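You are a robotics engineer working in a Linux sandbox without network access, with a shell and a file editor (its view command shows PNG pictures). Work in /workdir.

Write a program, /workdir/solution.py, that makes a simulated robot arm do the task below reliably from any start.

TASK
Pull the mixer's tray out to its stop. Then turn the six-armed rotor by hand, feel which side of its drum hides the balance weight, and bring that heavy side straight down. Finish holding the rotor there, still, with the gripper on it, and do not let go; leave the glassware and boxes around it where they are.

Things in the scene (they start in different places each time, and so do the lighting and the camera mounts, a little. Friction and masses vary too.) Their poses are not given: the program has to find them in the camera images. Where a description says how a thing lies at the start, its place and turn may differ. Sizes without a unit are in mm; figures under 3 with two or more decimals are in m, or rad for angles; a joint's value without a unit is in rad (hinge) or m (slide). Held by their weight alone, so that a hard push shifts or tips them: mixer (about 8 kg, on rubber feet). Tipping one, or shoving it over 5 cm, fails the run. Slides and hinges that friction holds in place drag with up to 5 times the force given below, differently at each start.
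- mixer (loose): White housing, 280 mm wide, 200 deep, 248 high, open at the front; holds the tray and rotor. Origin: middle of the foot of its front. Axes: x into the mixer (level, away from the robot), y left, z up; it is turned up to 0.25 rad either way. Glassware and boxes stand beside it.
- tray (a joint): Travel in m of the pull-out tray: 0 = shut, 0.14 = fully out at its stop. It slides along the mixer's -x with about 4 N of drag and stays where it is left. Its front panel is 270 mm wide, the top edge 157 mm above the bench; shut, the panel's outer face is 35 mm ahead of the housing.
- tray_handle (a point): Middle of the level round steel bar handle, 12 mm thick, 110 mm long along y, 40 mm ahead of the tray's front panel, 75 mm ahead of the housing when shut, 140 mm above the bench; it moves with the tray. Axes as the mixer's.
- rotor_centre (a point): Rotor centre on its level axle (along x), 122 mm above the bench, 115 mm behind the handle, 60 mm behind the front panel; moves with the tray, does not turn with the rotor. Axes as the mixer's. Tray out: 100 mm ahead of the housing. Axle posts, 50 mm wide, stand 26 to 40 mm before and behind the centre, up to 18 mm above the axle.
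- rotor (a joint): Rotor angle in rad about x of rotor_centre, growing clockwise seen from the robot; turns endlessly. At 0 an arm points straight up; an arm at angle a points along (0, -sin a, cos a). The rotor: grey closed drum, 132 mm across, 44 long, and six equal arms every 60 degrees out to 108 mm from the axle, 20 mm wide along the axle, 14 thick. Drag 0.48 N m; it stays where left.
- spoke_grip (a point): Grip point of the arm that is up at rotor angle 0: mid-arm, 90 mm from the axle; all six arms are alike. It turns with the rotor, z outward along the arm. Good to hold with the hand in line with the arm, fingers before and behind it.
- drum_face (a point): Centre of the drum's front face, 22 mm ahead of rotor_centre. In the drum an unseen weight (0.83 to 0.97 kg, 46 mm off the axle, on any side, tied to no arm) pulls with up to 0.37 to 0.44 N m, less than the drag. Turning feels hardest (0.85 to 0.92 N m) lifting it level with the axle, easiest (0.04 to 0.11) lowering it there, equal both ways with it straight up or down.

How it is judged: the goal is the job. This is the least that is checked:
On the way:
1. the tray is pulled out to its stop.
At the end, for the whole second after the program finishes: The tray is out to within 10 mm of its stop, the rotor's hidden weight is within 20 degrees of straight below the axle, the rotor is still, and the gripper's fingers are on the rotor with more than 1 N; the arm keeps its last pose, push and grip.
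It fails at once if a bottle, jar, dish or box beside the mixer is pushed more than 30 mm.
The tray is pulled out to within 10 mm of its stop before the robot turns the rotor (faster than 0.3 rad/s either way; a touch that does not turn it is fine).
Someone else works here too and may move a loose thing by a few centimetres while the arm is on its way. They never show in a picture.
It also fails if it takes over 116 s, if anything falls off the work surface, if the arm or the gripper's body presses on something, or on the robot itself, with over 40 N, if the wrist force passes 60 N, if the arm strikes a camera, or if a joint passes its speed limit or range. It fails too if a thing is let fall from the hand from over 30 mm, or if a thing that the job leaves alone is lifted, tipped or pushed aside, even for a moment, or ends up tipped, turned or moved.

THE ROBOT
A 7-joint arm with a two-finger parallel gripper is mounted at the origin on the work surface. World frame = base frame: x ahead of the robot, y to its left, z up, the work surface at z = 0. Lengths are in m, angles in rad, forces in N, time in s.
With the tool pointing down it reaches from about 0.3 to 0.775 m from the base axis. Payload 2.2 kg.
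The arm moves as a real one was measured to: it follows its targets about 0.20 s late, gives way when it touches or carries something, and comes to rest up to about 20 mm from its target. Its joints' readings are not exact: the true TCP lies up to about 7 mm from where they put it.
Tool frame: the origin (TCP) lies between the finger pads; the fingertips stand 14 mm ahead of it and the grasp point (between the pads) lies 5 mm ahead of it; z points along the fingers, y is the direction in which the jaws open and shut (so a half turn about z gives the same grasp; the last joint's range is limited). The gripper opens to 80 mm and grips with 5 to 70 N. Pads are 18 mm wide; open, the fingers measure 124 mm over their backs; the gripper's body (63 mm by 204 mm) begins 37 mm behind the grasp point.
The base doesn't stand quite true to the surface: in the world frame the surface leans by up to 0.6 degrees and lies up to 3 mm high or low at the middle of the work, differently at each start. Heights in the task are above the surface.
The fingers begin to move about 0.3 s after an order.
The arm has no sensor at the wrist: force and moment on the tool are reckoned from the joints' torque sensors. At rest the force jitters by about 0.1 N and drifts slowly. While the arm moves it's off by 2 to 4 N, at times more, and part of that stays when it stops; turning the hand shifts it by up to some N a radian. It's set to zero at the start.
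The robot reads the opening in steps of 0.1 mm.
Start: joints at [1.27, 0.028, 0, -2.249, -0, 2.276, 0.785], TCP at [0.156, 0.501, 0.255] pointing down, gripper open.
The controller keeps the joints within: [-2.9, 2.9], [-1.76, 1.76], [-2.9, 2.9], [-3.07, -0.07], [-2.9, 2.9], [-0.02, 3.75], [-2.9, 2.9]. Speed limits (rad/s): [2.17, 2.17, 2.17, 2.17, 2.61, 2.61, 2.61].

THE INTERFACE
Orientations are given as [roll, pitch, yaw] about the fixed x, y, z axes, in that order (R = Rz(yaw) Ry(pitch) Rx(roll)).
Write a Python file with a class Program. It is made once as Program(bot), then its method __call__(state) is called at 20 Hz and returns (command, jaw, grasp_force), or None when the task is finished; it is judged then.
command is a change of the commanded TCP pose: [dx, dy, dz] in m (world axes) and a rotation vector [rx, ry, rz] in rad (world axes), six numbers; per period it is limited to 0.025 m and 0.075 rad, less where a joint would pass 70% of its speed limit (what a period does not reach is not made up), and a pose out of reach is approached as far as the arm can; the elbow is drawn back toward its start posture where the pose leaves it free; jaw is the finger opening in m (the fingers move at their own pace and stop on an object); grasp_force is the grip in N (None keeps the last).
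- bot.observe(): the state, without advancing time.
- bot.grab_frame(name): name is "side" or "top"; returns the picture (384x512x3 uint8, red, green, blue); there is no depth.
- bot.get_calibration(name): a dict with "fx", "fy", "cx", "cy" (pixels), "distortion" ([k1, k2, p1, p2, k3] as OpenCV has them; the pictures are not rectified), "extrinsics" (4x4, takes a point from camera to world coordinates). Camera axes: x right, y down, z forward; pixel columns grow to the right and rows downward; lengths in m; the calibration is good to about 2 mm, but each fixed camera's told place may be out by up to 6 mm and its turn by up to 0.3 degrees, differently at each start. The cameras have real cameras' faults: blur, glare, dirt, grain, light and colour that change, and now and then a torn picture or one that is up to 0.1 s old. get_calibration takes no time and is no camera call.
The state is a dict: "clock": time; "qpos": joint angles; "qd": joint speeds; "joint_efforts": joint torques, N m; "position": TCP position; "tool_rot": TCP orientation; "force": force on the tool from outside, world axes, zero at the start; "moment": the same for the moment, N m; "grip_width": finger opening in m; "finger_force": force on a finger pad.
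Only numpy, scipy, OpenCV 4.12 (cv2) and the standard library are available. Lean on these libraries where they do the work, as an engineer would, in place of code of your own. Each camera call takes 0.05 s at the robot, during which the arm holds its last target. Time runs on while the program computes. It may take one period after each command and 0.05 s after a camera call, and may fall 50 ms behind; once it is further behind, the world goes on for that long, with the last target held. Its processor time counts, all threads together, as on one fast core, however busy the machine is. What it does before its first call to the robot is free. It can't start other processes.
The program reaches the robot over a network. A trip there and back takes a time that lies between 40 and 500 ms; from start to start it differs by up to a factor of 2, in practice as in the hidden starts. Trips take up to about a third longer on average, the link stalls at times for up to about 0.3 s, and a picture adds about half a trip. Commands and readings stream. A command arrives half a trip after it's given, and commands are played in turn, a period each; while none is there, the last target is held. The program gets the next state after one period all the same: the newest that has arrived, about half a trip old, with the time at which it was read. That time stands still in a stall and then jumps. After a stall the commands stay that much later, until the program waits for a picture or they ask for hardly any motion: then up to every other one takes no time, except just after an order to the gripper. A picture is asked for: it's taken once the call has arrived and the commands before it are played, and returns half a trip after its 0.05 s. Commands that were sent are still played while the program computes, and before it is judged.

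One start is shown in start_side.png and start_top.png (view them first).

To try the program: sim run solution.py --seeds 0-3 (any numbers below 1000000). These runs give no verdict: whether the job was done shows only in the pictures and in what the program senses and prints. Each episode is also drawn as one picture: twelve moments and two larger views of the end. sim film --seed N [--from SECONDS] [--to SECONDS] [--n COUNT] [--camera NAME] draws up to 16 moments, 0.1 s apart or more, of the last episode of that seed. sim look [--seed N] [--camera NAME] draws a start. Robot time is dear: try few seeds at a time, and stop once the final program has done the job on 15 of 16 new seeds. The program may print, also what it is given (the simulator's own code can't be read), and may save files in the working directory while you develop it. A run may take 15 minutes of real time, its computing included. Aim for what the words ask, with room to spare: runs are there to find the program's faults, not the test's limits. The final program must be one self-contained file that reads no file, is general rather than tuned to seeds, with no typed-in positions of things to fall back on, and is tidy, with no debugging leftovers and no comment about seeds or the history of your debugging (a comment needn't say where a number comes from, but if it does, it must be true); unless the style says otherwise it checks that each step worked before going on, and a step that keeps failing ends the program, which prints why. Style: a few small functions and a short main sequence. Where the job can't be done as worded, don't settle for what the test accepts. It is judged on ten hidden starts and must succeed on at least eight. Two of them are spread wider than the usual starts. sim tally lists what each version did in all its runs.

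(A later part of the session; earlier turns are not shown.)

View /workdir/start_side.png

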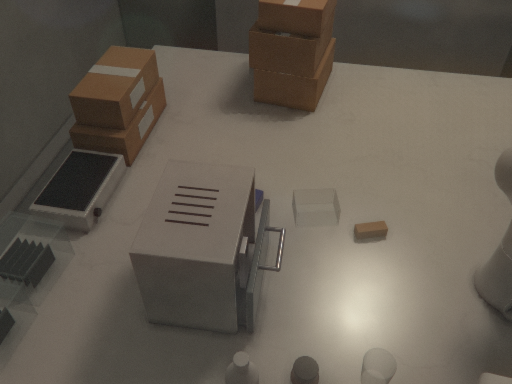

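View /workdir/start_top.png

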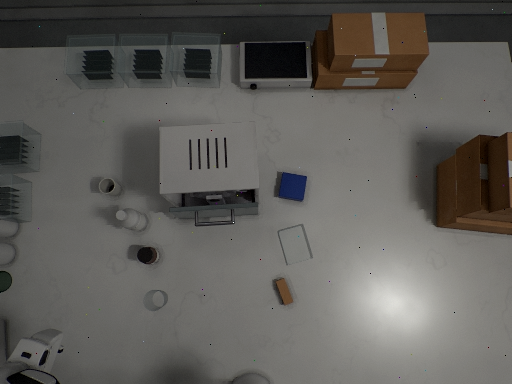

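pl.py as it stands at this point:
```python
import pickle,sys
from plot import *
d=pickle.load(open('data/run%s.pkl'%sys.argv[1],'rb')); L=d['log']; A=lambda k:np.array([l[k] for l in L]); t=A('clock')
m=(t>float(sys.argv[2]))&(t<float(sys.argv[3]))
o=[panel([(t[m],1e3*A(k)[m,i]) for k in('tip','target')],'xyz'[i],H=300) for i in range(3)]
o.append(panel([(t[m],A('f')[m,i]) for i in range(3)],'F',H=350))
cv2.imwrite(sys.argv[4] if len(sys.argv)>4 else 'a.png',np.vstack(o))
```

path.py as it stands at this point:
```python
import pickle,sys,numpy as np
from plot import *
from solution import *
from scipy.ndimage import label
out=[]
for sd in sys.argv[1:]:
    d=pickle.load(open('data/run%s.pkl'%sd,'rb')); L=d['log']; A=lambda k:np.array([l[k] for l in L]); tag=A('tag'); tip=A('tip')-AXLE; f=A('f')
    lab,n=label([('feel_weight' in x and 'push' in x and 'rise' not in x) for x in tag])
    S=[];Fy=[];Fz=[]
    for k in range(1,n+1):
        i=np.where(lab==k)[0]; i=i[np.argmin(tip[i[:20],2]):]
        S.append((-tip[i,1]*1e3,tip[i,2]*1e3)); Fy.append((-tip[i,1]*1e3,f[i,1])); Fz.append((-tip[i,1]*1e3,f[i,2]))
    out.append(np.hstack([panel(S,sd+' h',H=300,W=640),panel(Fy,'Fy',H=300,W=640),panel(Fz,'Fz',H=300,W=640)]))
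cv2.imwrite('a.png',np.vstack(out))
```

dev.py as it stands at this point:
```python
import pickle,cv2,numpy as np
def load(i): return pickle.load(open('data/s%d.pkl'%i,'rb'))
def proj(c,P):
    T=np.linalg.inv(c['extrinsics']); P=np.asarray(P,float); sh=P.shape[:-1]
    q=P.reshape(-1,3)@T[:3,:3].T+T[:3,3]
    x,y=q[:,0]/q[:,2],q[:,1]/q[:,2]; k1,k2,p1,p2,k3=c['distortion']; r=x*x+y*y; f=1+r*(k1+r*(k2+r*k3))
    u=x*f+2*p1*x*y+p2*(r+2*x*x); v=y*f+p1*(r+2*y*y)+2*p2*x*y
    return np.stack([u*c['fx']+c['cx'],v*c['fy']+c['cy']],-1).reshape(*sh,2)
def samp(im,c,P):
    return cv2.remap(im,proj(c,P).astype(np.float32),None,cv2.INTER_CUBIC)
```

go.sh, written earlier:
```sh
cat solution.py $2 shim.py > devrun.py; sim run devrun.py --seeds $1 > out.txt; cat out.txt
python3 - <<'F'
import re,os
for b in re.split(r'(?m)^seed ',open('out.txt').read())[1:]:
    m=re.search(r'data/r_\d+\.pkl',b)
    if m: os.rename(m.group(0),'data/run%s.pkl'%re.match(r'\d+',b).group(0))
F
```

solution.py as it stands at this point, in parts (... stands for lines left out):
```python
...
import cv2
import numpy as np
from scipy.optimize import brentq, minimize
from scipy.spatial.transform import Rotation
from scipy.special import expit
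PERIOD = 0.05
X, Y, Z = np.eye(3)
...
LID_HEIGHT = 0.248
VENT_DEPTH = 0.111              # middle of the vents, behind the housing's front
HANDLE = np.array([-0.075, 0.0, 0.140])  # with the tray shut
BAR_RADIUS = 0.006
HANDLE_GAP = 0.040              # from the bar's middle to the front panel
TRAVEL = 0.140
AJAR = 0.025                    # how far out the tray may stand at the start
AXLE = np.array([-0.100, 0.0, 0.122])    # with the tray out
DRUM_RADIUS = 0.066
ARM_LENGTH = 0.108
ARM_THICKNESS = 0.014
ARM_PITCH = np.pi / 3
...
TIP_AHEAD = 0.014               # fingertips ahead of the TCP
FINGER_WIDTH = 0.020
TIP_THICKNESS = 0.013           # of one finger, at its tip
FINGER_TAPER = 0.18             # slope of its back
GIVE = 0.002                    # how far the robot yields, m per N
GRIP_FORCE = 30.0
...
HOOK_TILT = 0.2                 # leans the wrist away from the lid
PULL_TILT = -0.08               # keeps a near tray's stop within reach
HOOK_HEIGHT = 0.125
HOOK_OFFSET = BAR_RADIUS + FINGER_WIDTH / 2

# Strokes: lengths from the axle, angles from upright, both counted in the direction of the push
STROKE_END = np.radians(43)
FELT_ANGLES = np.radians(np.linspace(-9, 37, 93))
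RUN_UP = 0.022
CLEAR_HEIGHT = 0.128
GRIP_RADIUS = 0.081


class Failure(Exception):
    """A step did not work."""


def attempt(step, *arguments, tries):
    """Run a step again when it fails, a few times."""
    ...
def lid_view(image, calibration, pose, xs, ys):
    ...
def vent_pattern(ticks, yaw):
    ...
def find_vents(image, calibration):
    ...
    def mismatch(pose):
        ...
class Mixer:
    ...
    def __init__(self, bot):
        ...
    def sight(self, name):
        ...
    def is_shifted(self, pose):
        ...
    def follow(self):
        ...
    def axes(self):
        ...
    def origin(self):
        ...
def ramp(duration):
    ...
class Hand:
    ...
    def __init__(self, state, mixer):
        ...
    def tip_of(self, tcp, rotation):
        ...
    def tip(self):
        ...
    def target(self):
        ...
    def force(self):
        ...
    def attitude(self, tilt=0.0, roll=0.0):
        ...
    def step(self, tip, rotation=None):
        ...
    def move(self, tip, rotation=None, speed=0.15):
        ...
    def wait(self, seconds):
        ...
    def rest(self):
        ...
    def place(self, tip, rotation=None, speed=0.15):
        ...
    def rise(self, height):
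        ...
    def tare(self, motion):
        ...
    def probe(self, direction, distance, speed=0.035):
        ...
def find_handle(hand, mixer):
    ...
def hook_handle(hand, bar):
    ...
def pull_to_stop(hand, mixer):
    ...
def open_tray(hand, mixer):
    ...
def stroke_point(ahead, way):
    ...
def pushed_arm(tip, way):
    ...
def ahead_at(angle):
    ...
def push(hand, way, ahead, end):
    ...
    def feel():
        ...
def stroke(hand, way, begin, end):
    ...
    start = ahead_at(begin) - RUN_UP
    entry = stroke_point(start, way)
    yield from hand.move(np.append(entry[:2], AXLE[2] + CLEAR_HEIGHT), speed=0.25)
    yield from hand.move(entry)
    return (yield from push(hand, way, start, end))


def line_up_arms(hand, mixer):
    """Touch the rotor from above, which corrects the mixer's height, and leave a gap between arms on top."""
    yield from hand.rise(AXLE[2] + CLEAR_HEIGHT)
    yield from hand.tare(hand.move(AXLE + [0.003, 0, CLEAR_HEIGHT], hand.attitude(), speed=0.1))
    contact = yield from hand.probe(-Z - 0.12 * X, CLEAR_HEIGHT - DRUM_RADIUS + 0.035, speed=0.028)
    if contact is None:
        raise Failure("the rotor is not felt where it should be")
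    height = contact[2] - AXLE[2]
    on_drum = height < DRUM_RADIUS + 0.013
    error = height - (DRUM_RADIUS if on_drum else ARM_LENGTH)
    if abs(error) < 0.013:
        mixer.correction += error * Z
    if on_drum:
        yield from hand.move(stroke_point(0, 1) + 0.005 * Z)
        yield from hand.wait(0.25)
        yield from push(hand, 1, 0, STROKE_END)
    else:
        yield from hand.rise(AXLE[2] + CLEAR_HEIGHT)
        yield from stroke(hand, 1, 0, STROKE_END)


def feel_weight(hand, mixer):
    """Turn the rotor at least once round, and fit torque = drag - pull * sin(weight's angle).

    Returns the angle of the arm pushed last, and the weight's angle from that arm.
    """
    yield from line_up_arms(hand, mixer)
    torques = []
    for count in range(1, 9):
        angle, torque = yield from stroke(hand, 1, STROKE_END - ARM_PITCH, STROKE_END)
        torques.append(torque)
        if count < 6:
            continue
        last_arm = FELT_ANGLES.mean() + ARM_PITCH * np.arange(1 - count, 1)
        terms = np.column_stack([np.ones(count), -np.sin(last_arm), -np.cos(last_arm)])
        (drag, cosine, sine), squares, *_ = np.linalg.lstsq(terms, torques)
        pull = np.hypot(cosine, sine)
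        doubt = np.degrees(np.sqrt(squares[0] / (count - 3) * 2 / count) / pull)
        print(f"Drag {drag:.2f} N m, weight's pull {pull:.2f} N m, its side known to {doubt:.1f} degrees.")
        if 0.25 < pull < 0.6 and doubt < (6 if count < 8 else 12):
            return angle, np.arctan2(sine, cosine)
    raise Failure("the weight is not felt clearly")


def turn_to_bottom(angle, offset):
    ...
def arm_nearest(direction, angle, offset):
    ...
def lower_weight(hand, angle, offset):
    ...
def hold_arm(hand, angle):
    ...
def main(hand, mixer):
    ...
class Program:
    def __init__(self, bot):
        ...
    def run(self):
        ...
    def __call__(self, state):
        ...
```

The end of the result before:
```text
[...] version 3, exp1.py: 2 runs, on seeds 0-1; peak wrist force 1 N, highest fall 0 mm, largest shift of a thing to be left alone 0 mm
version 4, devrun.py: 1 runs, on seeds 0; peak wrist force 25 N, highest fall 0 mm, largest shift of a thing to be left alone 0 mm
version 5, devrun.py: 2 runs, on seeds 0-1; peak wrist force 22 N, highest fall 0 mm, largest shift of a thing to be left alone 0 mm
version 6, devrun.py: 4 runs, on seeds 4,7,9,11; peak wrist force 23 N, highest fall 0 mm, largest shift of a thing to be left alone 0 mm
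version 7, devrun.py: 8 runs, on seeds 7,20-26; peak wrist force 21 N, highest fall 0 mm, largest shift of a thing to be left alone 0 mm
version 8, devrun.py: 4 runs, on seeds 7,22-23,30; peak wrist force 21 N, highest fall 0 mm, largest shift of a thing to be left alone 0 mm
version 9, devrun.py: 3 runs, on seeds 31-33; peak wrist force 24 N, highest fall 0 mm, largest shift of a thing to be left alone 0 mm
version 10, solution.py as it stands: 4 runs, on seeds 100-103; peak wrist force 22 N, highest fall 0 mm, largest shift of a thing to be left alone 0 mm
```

```bash
cd /workdir; sim run solution.py --seeds 104-109 | grep -v drawn
```

```text
seed 104: ran (73.7 s, 2.62 s of it while the program computed)
  peaks (forces smoothed over 0.04 s; joint_speed as a share of its limit): {'wrist_N': 23.07, 'joint_speed': 0.26}
  printed:
    The tray is at its stop, +7 mm from where that was expected.
    Drag 1.10 N m, weight's pull 0.42 N m, its side known to 2.8 degrees.
    Holding the rotor with 30 N, the weight reckoned +1.7 degrees off.
seed 105: ran (72.49 s, 2.96 s of it while the program computed)
  peaks (forces smoothed over 0.04 s; joint_speed as a share of its limit): {'wrist_N': 18.41, 'joint_speed': 0.32}
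  printed:
    The tray is at its stop, -2 mm from where that was expected.
    Drag 1.05 N m, weight's pull 0.40 N m, its side known to 3.1 degrees.
    Holding the rotor with 30 N, the weight reckoned +8.7 degrees off.
seed 106: ran (78.27 s, 2.58 s of it while the program computed)
  peaks (forces smoothed over 0.04 s; joint_speed as a share of its limit): {'wrist_N': 19.89, 'joint_speed': 0.26}
  printed:
    The tray is at its stop, -1 mm from where that was expected.
    Drag 1.05 N m, weight's pull 0.41 N m, its side known to 2.7 degrees.
    Holding the rotor with 30 N, the weight reckoned -0.7 degrees off.
seed 107: ran (79.23 s, 3.44 s of it while the program computed)
  peaks (forces smoothed over 0.04 s; joint_speed as a share of its limit): {'wrist_N': 21.15, 'joint_speed': 0.25}
  printed:
    The tray is at its stop, -0 mm from where that was expected.
    Drag 1.13 N m, weight's pull 0.46 N m, its side known to 1.5 degrees.
    Holding the rotor with 30 N, the weight reckoned -4.0 degrees off.
seed 108: ran (87.12 s, 4.37 s of it while the program computed)
  peaks (forces smoothed over 0.04 s; joint_speed as a share of its limit): {'wrist_N': 17.59, 'joint_speed': 0.23}
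  printed:
    The tray is at its stop, -1 mm from where that was expected.
    Drag 1.09 N m, weight's pull 0.44 N m, its side known to 1.7 degrees.
    Holding the rotor with 30 N, the weight reckoned -0.2 degrees off.
seed 109: ran (72.28 s, 2.99 s of it while the program computed)
  peaks (forces smoothed over 0.04 s; joint_speed as a share of its limit): {'wrist_N': 19.49, 'joint_speed': 0.37}
  printed:
    The tray is at its stop, +4 mm from where that was expected.
    Drag 0.63 N m, weight's pull 0.40 N m, its side known to 3.3 degrees.
    Holding the rotor with 30 N, the weight reckoned -3.8 degrees off.
6 run
```

```bash
cd /workdir; cat > dbg.py <<'E'

_push=push
def push(hand,way,ahead,end):
    r=yield from _push(hand,way,ahead,end); print('push',way,np.degrees([end,r[0]]),round(r[1],3)); return r
_hold=hold_arm
def hold_arm(hand,angle):
    r=yield from _hold(hand,angle); print('held',np.degrees([angle,r]),hand.tip-AXLE,hand.force,hand.state['grip_width']); return r
E
bash go.sh 105 dbg.py; python3 pl.py 105 52 90 a.png; python3 path.py 105; cp a.png b.png;  python3 pl.py 105 52 90 a.png
```

View /workdir/a.png

View /workdir/b.png

```text
seed 105: ran (72.98 s, 2.84 s of it while the program computed)
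  peaks (forces smoothed over 0.04 s; joint_speed as a share of its limit): {'wrist_N': 18.49, 'joint_speed': 0.32}
  printed:
    18.5 The tray is at its stop, -2 mm from where that was expected.
    25.9 push 1 [43.     43.2863] 0.023
    30.6 push 1 [43.     42.1125] 0.635
    35.3 push 1 [43.     40.8947] 0.88
    40.2 push 1 [43.     41.9819] 1.267
    45.2 push 1 [43.     44.0803] 1.445
    50.1 push 1 [43.     45.3861] 1.21
    54.9 push 1 [43.     44.3618] 0.873
    54.9 Drag 1.05 N m, weight's pull 0.39 N m, its side known to 2.3 degrees.
    59.5 push 1 [43.     40.9895] 0.664
    64.3 push 1 [41.2754 38.6544] 0.808
    70.9 held [-21.3456 -26.8059] [-0.0021  0.0365  0.0722] [ 9.8472  3.6238 -1.3622] 0.014824
    70.9 Holding the rotor with 30 N, the weight reckoned +8.1 degrees off.
    data/r_1799223917126948.pkl
seed 105 drawn, picture: /workdir/pics/film_49_105.png
1 run
```

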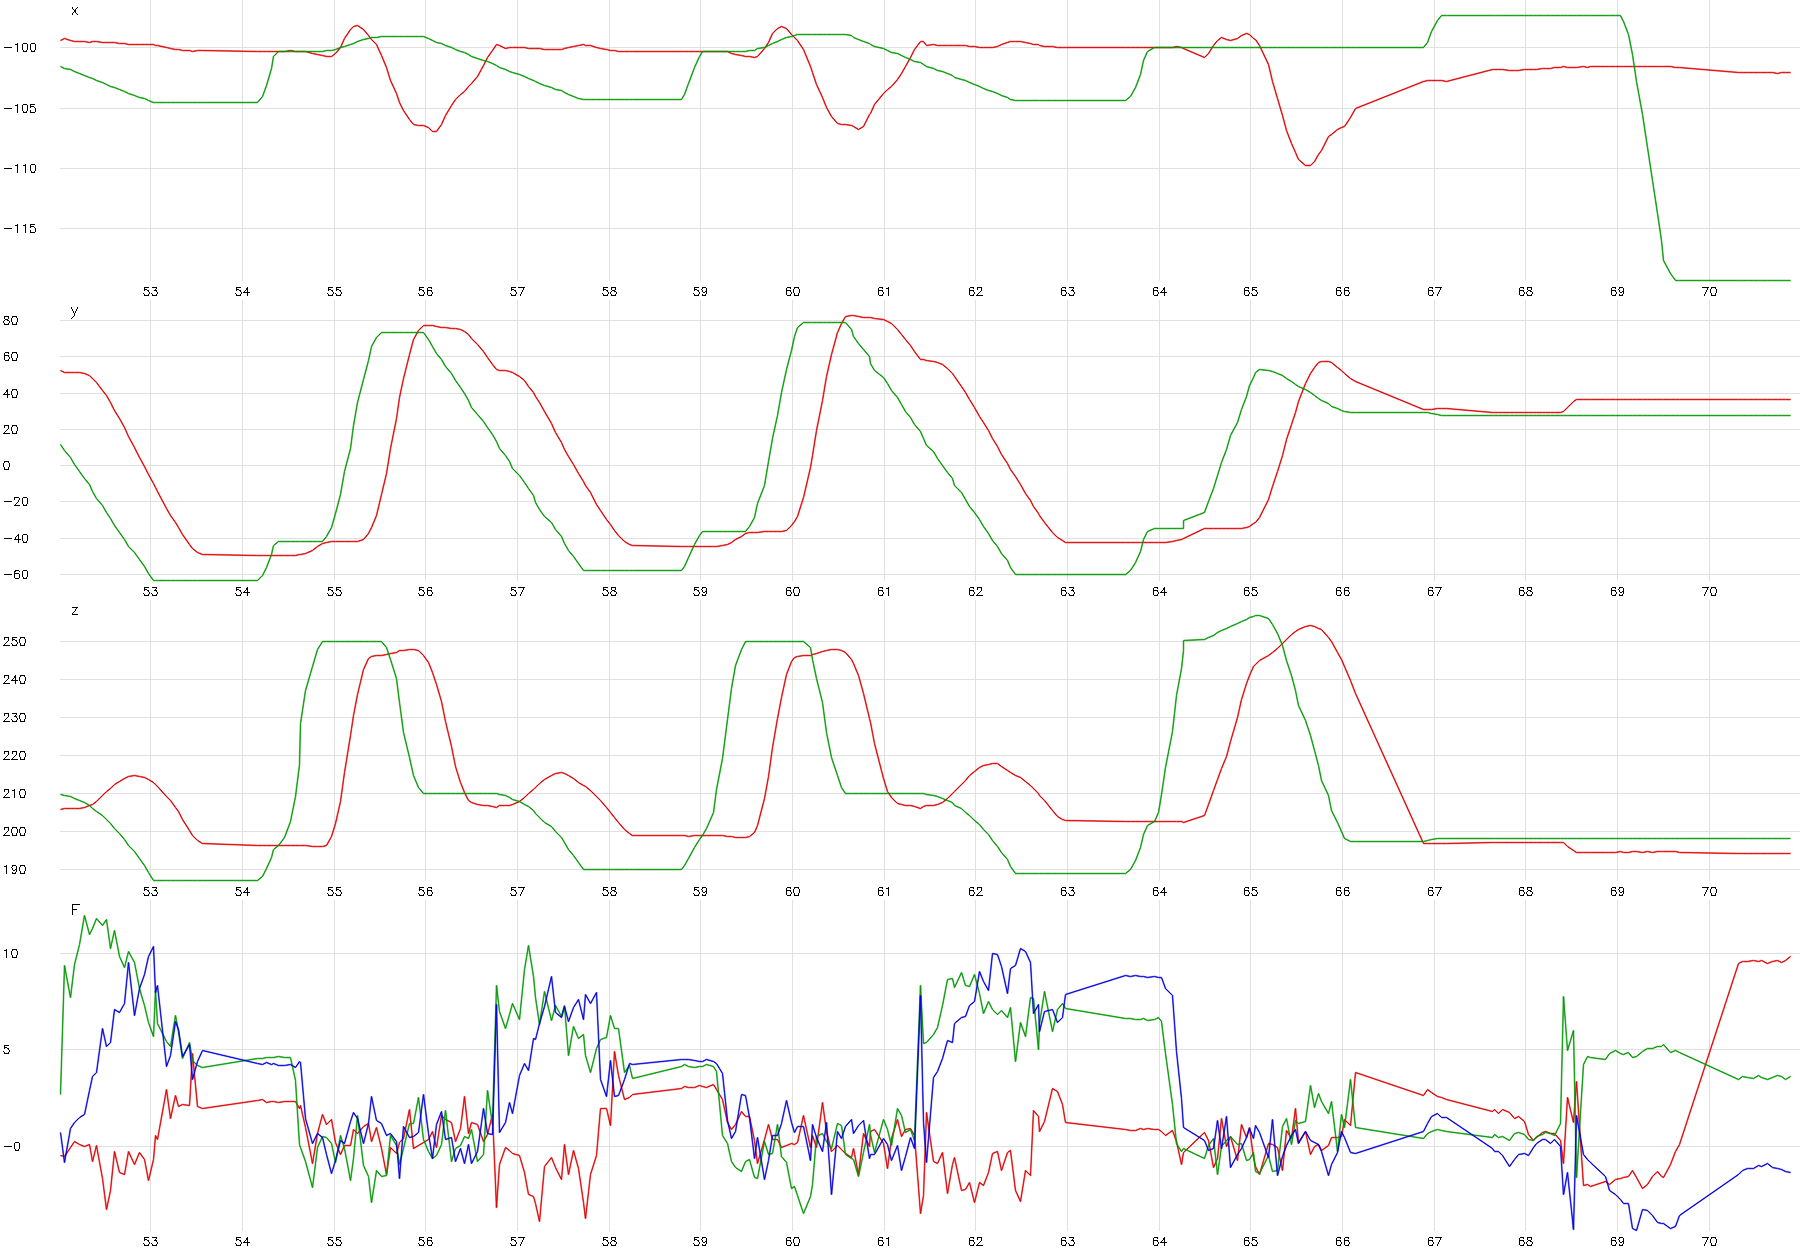

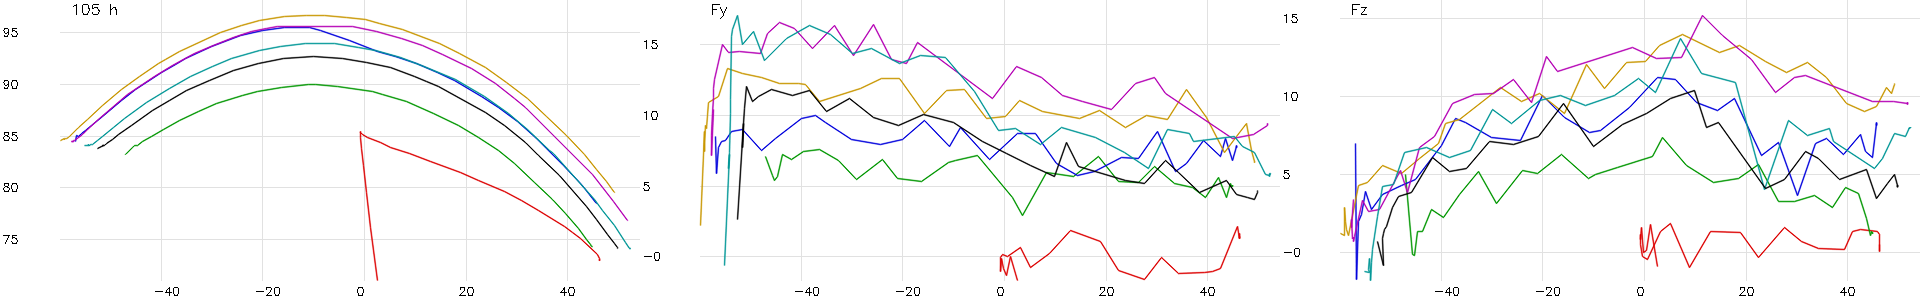

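```bash
cd /workdir; python3 - <<'E'
import pickle
from dev import *
from solution import *
d=pickle.load(open('data/run105.pkl','rb')); print(d['vents'],d['corr'])
fr=[(t,f) for t,n,f in d['fr'] if n=='side' and t>57]; print([t for t,f in fr])
c=d['cal']['side']; v=find_vents(fr[0][1],c); print(v); R=Rotation.from_euler('z',v[2]); o=np.r_[v[:2],0]+R.apply([-.111,0,0])
u=proj(c,o+R.apply(AXLE+[0,0,.03])).astype(int)
ims=[cv2.resize(cv2.normalize(f[u[1]-60:u[1]+60,u[0]-50:u[0]+50,::-1],None,0,255,cv2.NORM_MINMAX),None,fx=6,fy=6,interpolation=cv2.INTER_CUBIC) for t,f in fr[:6]]
cv2.imwrite('a.png',np.vstack([np.hstack(ims[:3]),np.hstack(ims[3:6])]))
for l in d['log']:
    if 62.5<l['clock']<69 and int(l['clock']*20)%5==0: print(round(l['clock'],2),((l['tip']-AXLE)*1e3).round(1),l['tool_rot'].round(2),l['qpos'].round(2),round(l['grip_width'],4),round(l['finger_force'],1))
E
```

View /workdir/a.png

```text
[7.52140912e-01 6.40284381e-02 4.69656657e-04] [-0.00152734  0.          0.01206122]
[58.2583, 62.9833, 66.1417, 67.1333, 69.675, 70.8833]
[0.74665848 0.05778981 0.00496368]
62.54 [  0.5 -15.3  91.1] [ 3.14 -0.   -0.  ] [ 0.11  0.1  -0.02 -2.2   0.    2.3   0.88] 0.0004 4.4
62.75 [  0.2 -31.4  86.1] [ 3.14 -0.01 -0.  ] [ 0.09  0.1  -0.03 -2.22  0.    2.33  0.85] 0.0004 4.6
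63.79 [  0.  -42.5  80.6] [ 3.14 -0.01 -0.  ] [ 0.07  0.1  -0.03 -2.23  0.    2.35  0.83] 0.0004 4.6
64.03 [  0.1 -42.5  80.6] [ 3.14 -0.01 -0.  ] [ 0.07  0.1  -0.03 -2.23  0.    2.35  0.83] 0.0004 4.6
64.27 [ -0.1 -40.3  80.4] [ 3.14 -0.01  0.  ] [ 0.07  0.1  -0.03 -2.23  0.    2.35  0.83] 0.0004 0.0
64.27 [ -0.1 -40.3  80.4] [ 3.14 -0.01  0.  ] [ 0.07  0.1  -0.03 -2.23  0.    2.35  0.83] 0.0004 0.0
64.27 [ -0.1 -40.3  80.4] [ 3.14 -0.01  0.  ] [ 0.07  0.1  -0.03 -2.23  0.    2.35  0.83] 0.0004 0.0
64.27 [ -0.1 -40.3  80.4] [ 3.14 -0.01  0.  ] [ 0.07  0.1  -0.03 -2.23  0.    2.35  0.83] 0.0004 0.0
64.5 [ -0.8 -34.9  82.3] [ 3.14 -0.01  0.01] [ 0.07  0.1  -0.02 -2.22  0.    2.33  0.83] 0.0004 0.0
64.54 [ -0.4 -34.7  85. ] [ 3.14 -0.    0.01] [ 0.07  0.1  -0.02 -2.22  0.    2.32  0.83] 0.0004 0.0
64.78 [  0.6 -34.6 101.7] [ 3.14 -0.    0.01] [ 0.07  0.08 -0.02 -2.2   0.    2.28  0.83] 0.0004 0.0
65.03 [  0.8 -32.1 121.4] [ 3.13 -0.01  0.01] [ 0.07  0.05 -0.01 -2.18 -0.01  2.24  0.84] 0.0004 0.0
65.29 [ -4.2  -3.1 126.2] [ 3.01 -0.    0.02] [ 0.12  0.05  0.03 -2.17 -0.16  2.19  1.01] 0.017 0.0
65.53 [ -9.3  35.5 131.3] [ 2.88 -0.    0.02] [ 0.2   0.07  0.07 -2.12 -0.31  2.1   1.2 ] 0.0403 0.0
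65.77 [ -8.5  57.5 131.2] [ 2.8  -0.    0.02] [ 0.25  0.11  0.08 -2.07 -0.38  2.04  1.29] 0.0499 0.0
66.03 [ -6.5  50.9 121.5] [2.78 0.01 0.01] [ 0.25  0.13  0.07 -2.07 -0.39  2.04  1.3 ] 0.05 0.0
67.04 [-2.7 31.3 74.8] [2.78 0.02 0.  ] [ 0.25  0.2   0.02 -2.11 -0.42  2.14  1.31] 0.05 0.0
67.75 [-1.8 29.3 75. ] [2.78 0.02 0.  ] [ 0.26  0.2   0.01 -2.11 -0.42  2.14  1.31] 0.05 0.0
68.03 [-1.8 29.3 75. ] [2.78 0.02 0.  ] [ 0.26  0.2   0.01 -2.11 -0.42  2.14  1.31] 0.05 0.0
68.27 [-1.7 29.3 75.1] [2.78 0.02 0.  ] [ 0.27  0.2   0.   -2.11 -0.42  2.14  1.31] 0.0431 0.0
68.53 [-1.6 35.2 72.9] [2.78 0.01 0.01] [ 0.28  0.2   0.   -2.11 -0.42  2.15  1.31] 0.0177 3.3
```

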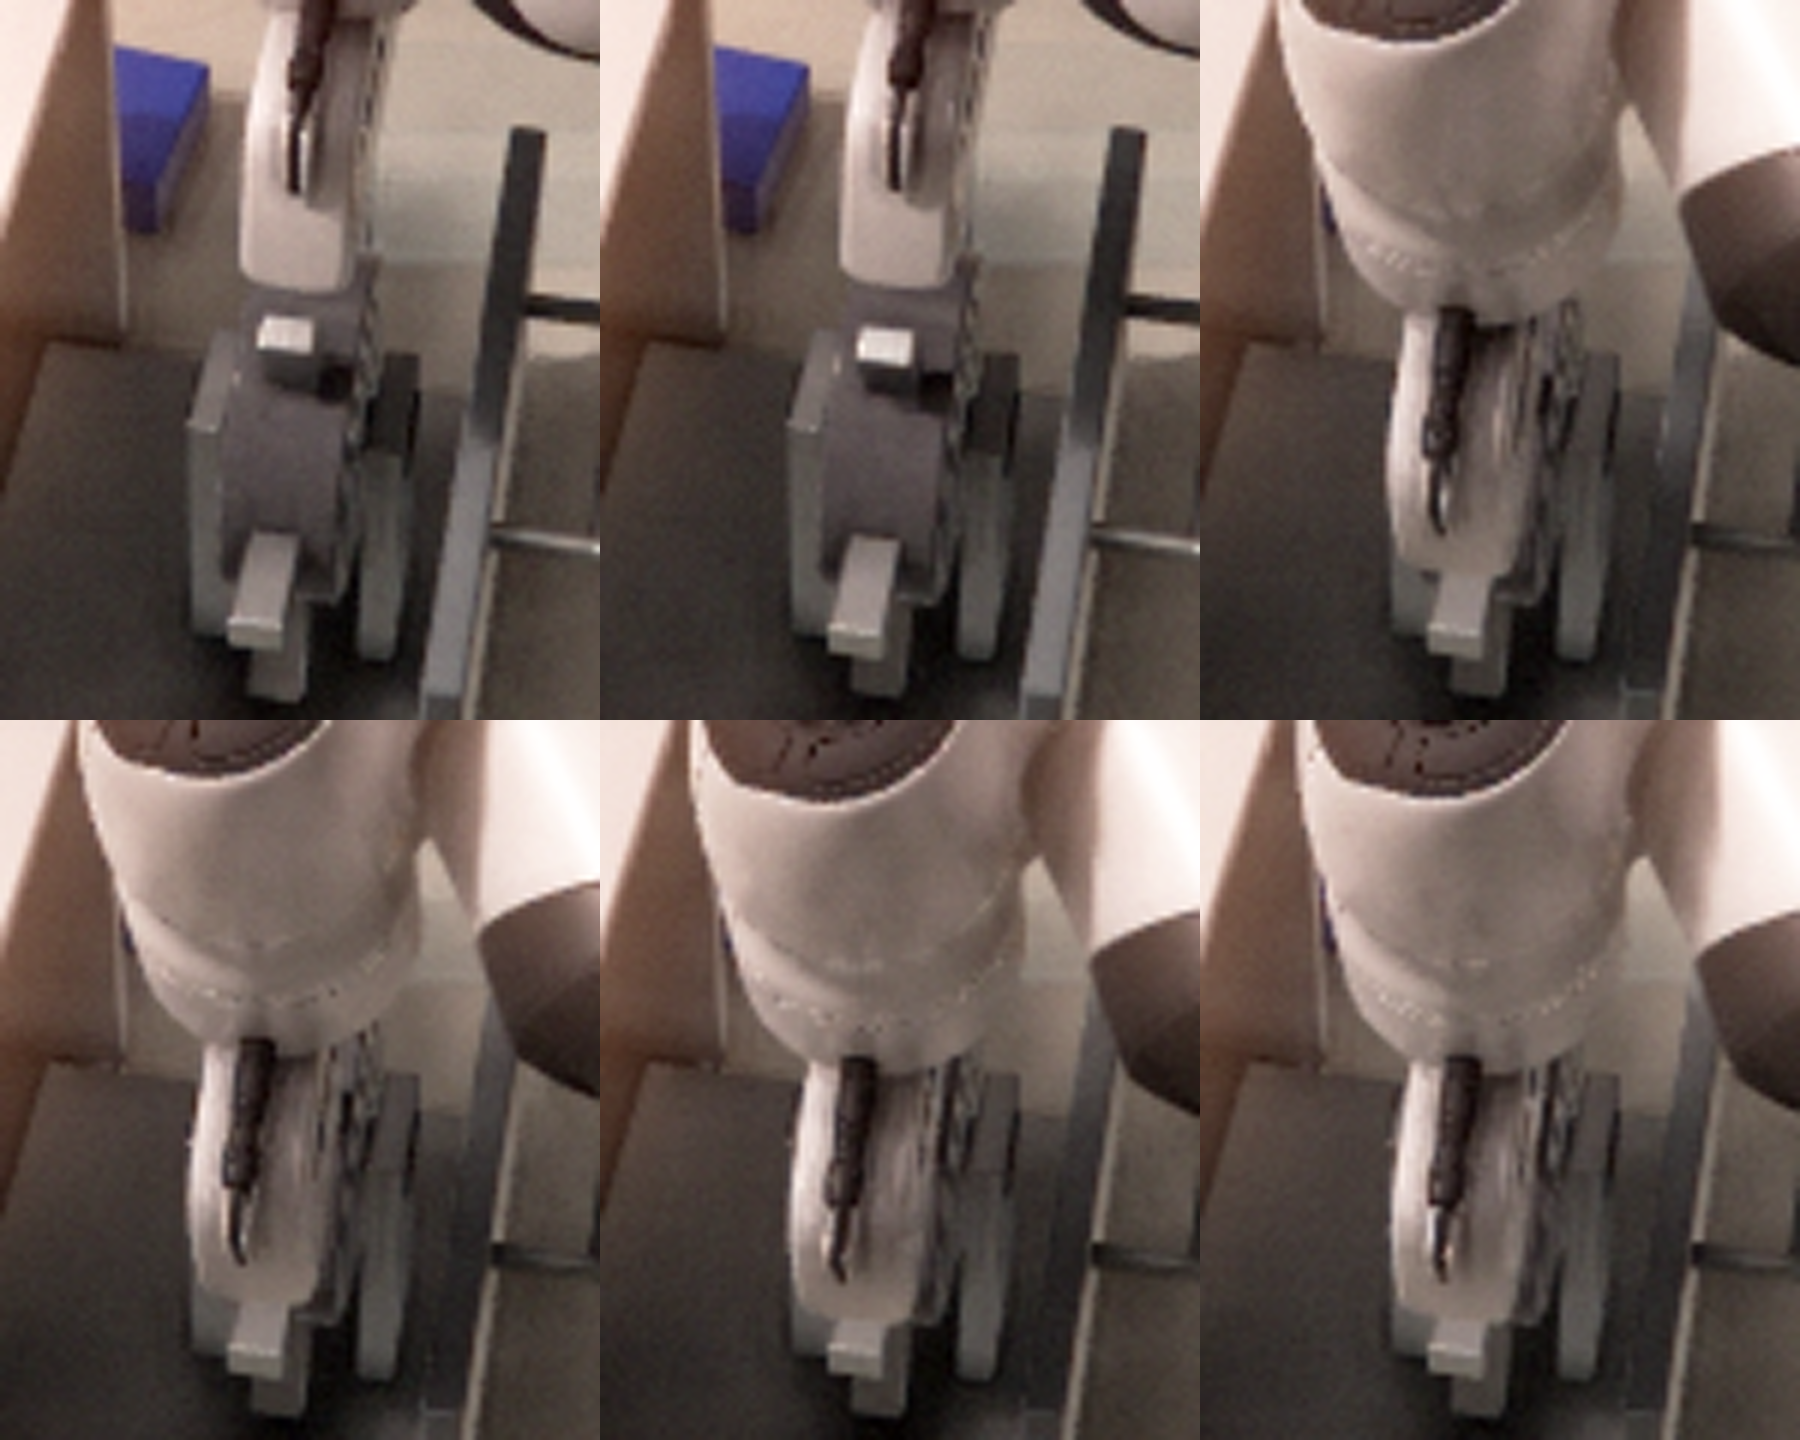

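```bash
cd /workdir; python3 - <<'E'
s=open('solution.py').read()
a=s.index('def line_up_arms'); b=s.index('def feel_weight')
s=s[:a]+'''def line_up_arms(hand):
    """Dip in at the top, or behind an arm that stands there, and push on: the arms' angles are then known."""
    yield from hand.rise(AXLE[2] + CLEAR_HEIGHT)
    yield from hand.tare(hand.move(AXLE + [0.003, 0, CLEAR_HEIGHT], hand.attitude(), speed=0.1))
    depth = hand.target[2] - stroke_point(0, 1)[2]
    blocked = yield from hand.probe(DOWN, depth)
    if blocked is None:
        yield from push(hand, 1, 0, STROKE_END)
    else:
        yield from hand.rise(AXLE[2] + CLEAR_HEIGHT)
        yield from stroke(hand, 1, np.radians(-5), STROKE_END)


def touch_drum(hand, mixer):
    """Correct the mixer's height by touching the drum, in the gap that a stroke leaves between two arms."""
    gap = AXLE + [-0.002, -0.015, 0]
    yield from hand.move(gap + CLEAR_HEIGHT * Z)
    yield from hand.move(gap + (DRUM_RADIUS + 0.022) * Z)
    contact = yield from hand.probe(DOWN, 0.055, speed=0.028)
    yield from hand.rise(AXLE[2] + CLEAR_HEIGHT)
    error = np.inf if contact is None else contact[2] - AXLE[2] - DRUM_RADIUS
    if abs(error) > 0.013:
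        raise Failure("the drum is not felt where it should be")
    mixer.correction += error * Z
    print(f"The drum is {1000 * error:+.0f} mm from its expected height.")


'''+s[b:]
s=s.replace('''    yield from line_up_arms(hand, mixer)
''','''    yield from line_up_arms(hand)
    yield from touch_drum(hand, mixer)
''')
s=s.replace('''GRIP_RADIUS = 0.081
''','''GRIP_RADIUS = 0.081
DOWN = -Z - 0.12 * X            # a little outward, as pressing down tends to push the tray in
''')
open('solution.py','w').write(s)
E
bash go.sh 105,33 dbg.py; python3 path.py 105 33; cp a.png b.png; python3 pl.py 105 18 38 a.png
```

View /workdir/a.png

View /workdir/b.png

```text
seed 105: ran (75.51 s, 3.34 s of it while the program computed)
  peaks (forces smoothed over 0.04 s; joint_speed as a share of its limit): {'wrist_N': 18.72, 'joint_speed': 0.32}
  printed:
    18.9 The tray is at its stop, -2 mm from where that was expected.
    25.2 push 1 [43.     43.2039] -0.067
    28.4 The drum is +4 mm from its expected height.
    33.0 push 1 [43.     41.3596] 0.617
    37.7 push 1 [43.     39.7819] 0.867
    42.6 push 1 [43.     40.4526] 1.268
    47.8 push 1 [43.     45.6998] 1.503
    52.6 push 1 [43.     44.1762] 1.252
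    57.5 push 1 [43.     43.8802] 0.895
    57.5 Drag 1.07 N m, weight's pull 0.42 N m, its side known to 2.7 degrees.
    62.2 push 1 [43.     42.2691] 0.615
    67.1 push 1 [43.     41.1952] 0.884
    73.4 held [-18.8048 -18.7274] [-0.0018  0.026   0.0768] [7.8541 0.6309 0.1621] 0.014144
    73.4 Holding the rotor with 30 N, the weight reckoned +3.2 degrees off.
    data/r_1799224069493160.pkl
seed 33: ran (77.74 s, 3.16 s of it while the program computed)
  peaks (forces smoothed over 0.04 s; joint_speed as a share of its limit): {'wrist_N': 22.33, 'joint_speed': 0.26}
  printed:
    20.0 The tray is at its stop, +3 mm from where that was expected.
    27.9 push 1 [43.     43.3436] 0.627
    31.7 The drum is +0 mm from its expected height.
    36.5 push 1 [43.     39.6535] 0.761
    41.3 push 1 [43.     40.2058] 1.19
    46.3 push 1 [43.     43.0026] 1.469
    51.4 push 1 [43.     45.3253] 1.425
    56.3 push 1 [43.     44.5863] 1.044
    61.0 push 1 [43.     41.6273] 0.715
    61.0 Drag 1.10 N m, weight's pull 0.41 N m, its side known to 1.7 degrees.
    65.8 push 1 [43.    40.271] 0.737
    69.8 push 1 [5.1657 2.6376] 1.075
    75.6 held [2.6376 3.1237] [-0.0033 -0.0044  0.0803] [ 8.6919 -0.8512  0.0486] 0.014144
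    75.6 Holding the rotor with 30 N, the weight reckoned +2.0 degrees off.
    data/r_1799224071749885.pkl
seed 33 drawn, picture: /workdir/pics/film_51_33.png
seed 105 drawn, picture: /workdir/pics/film_51_105.png
2 run
```

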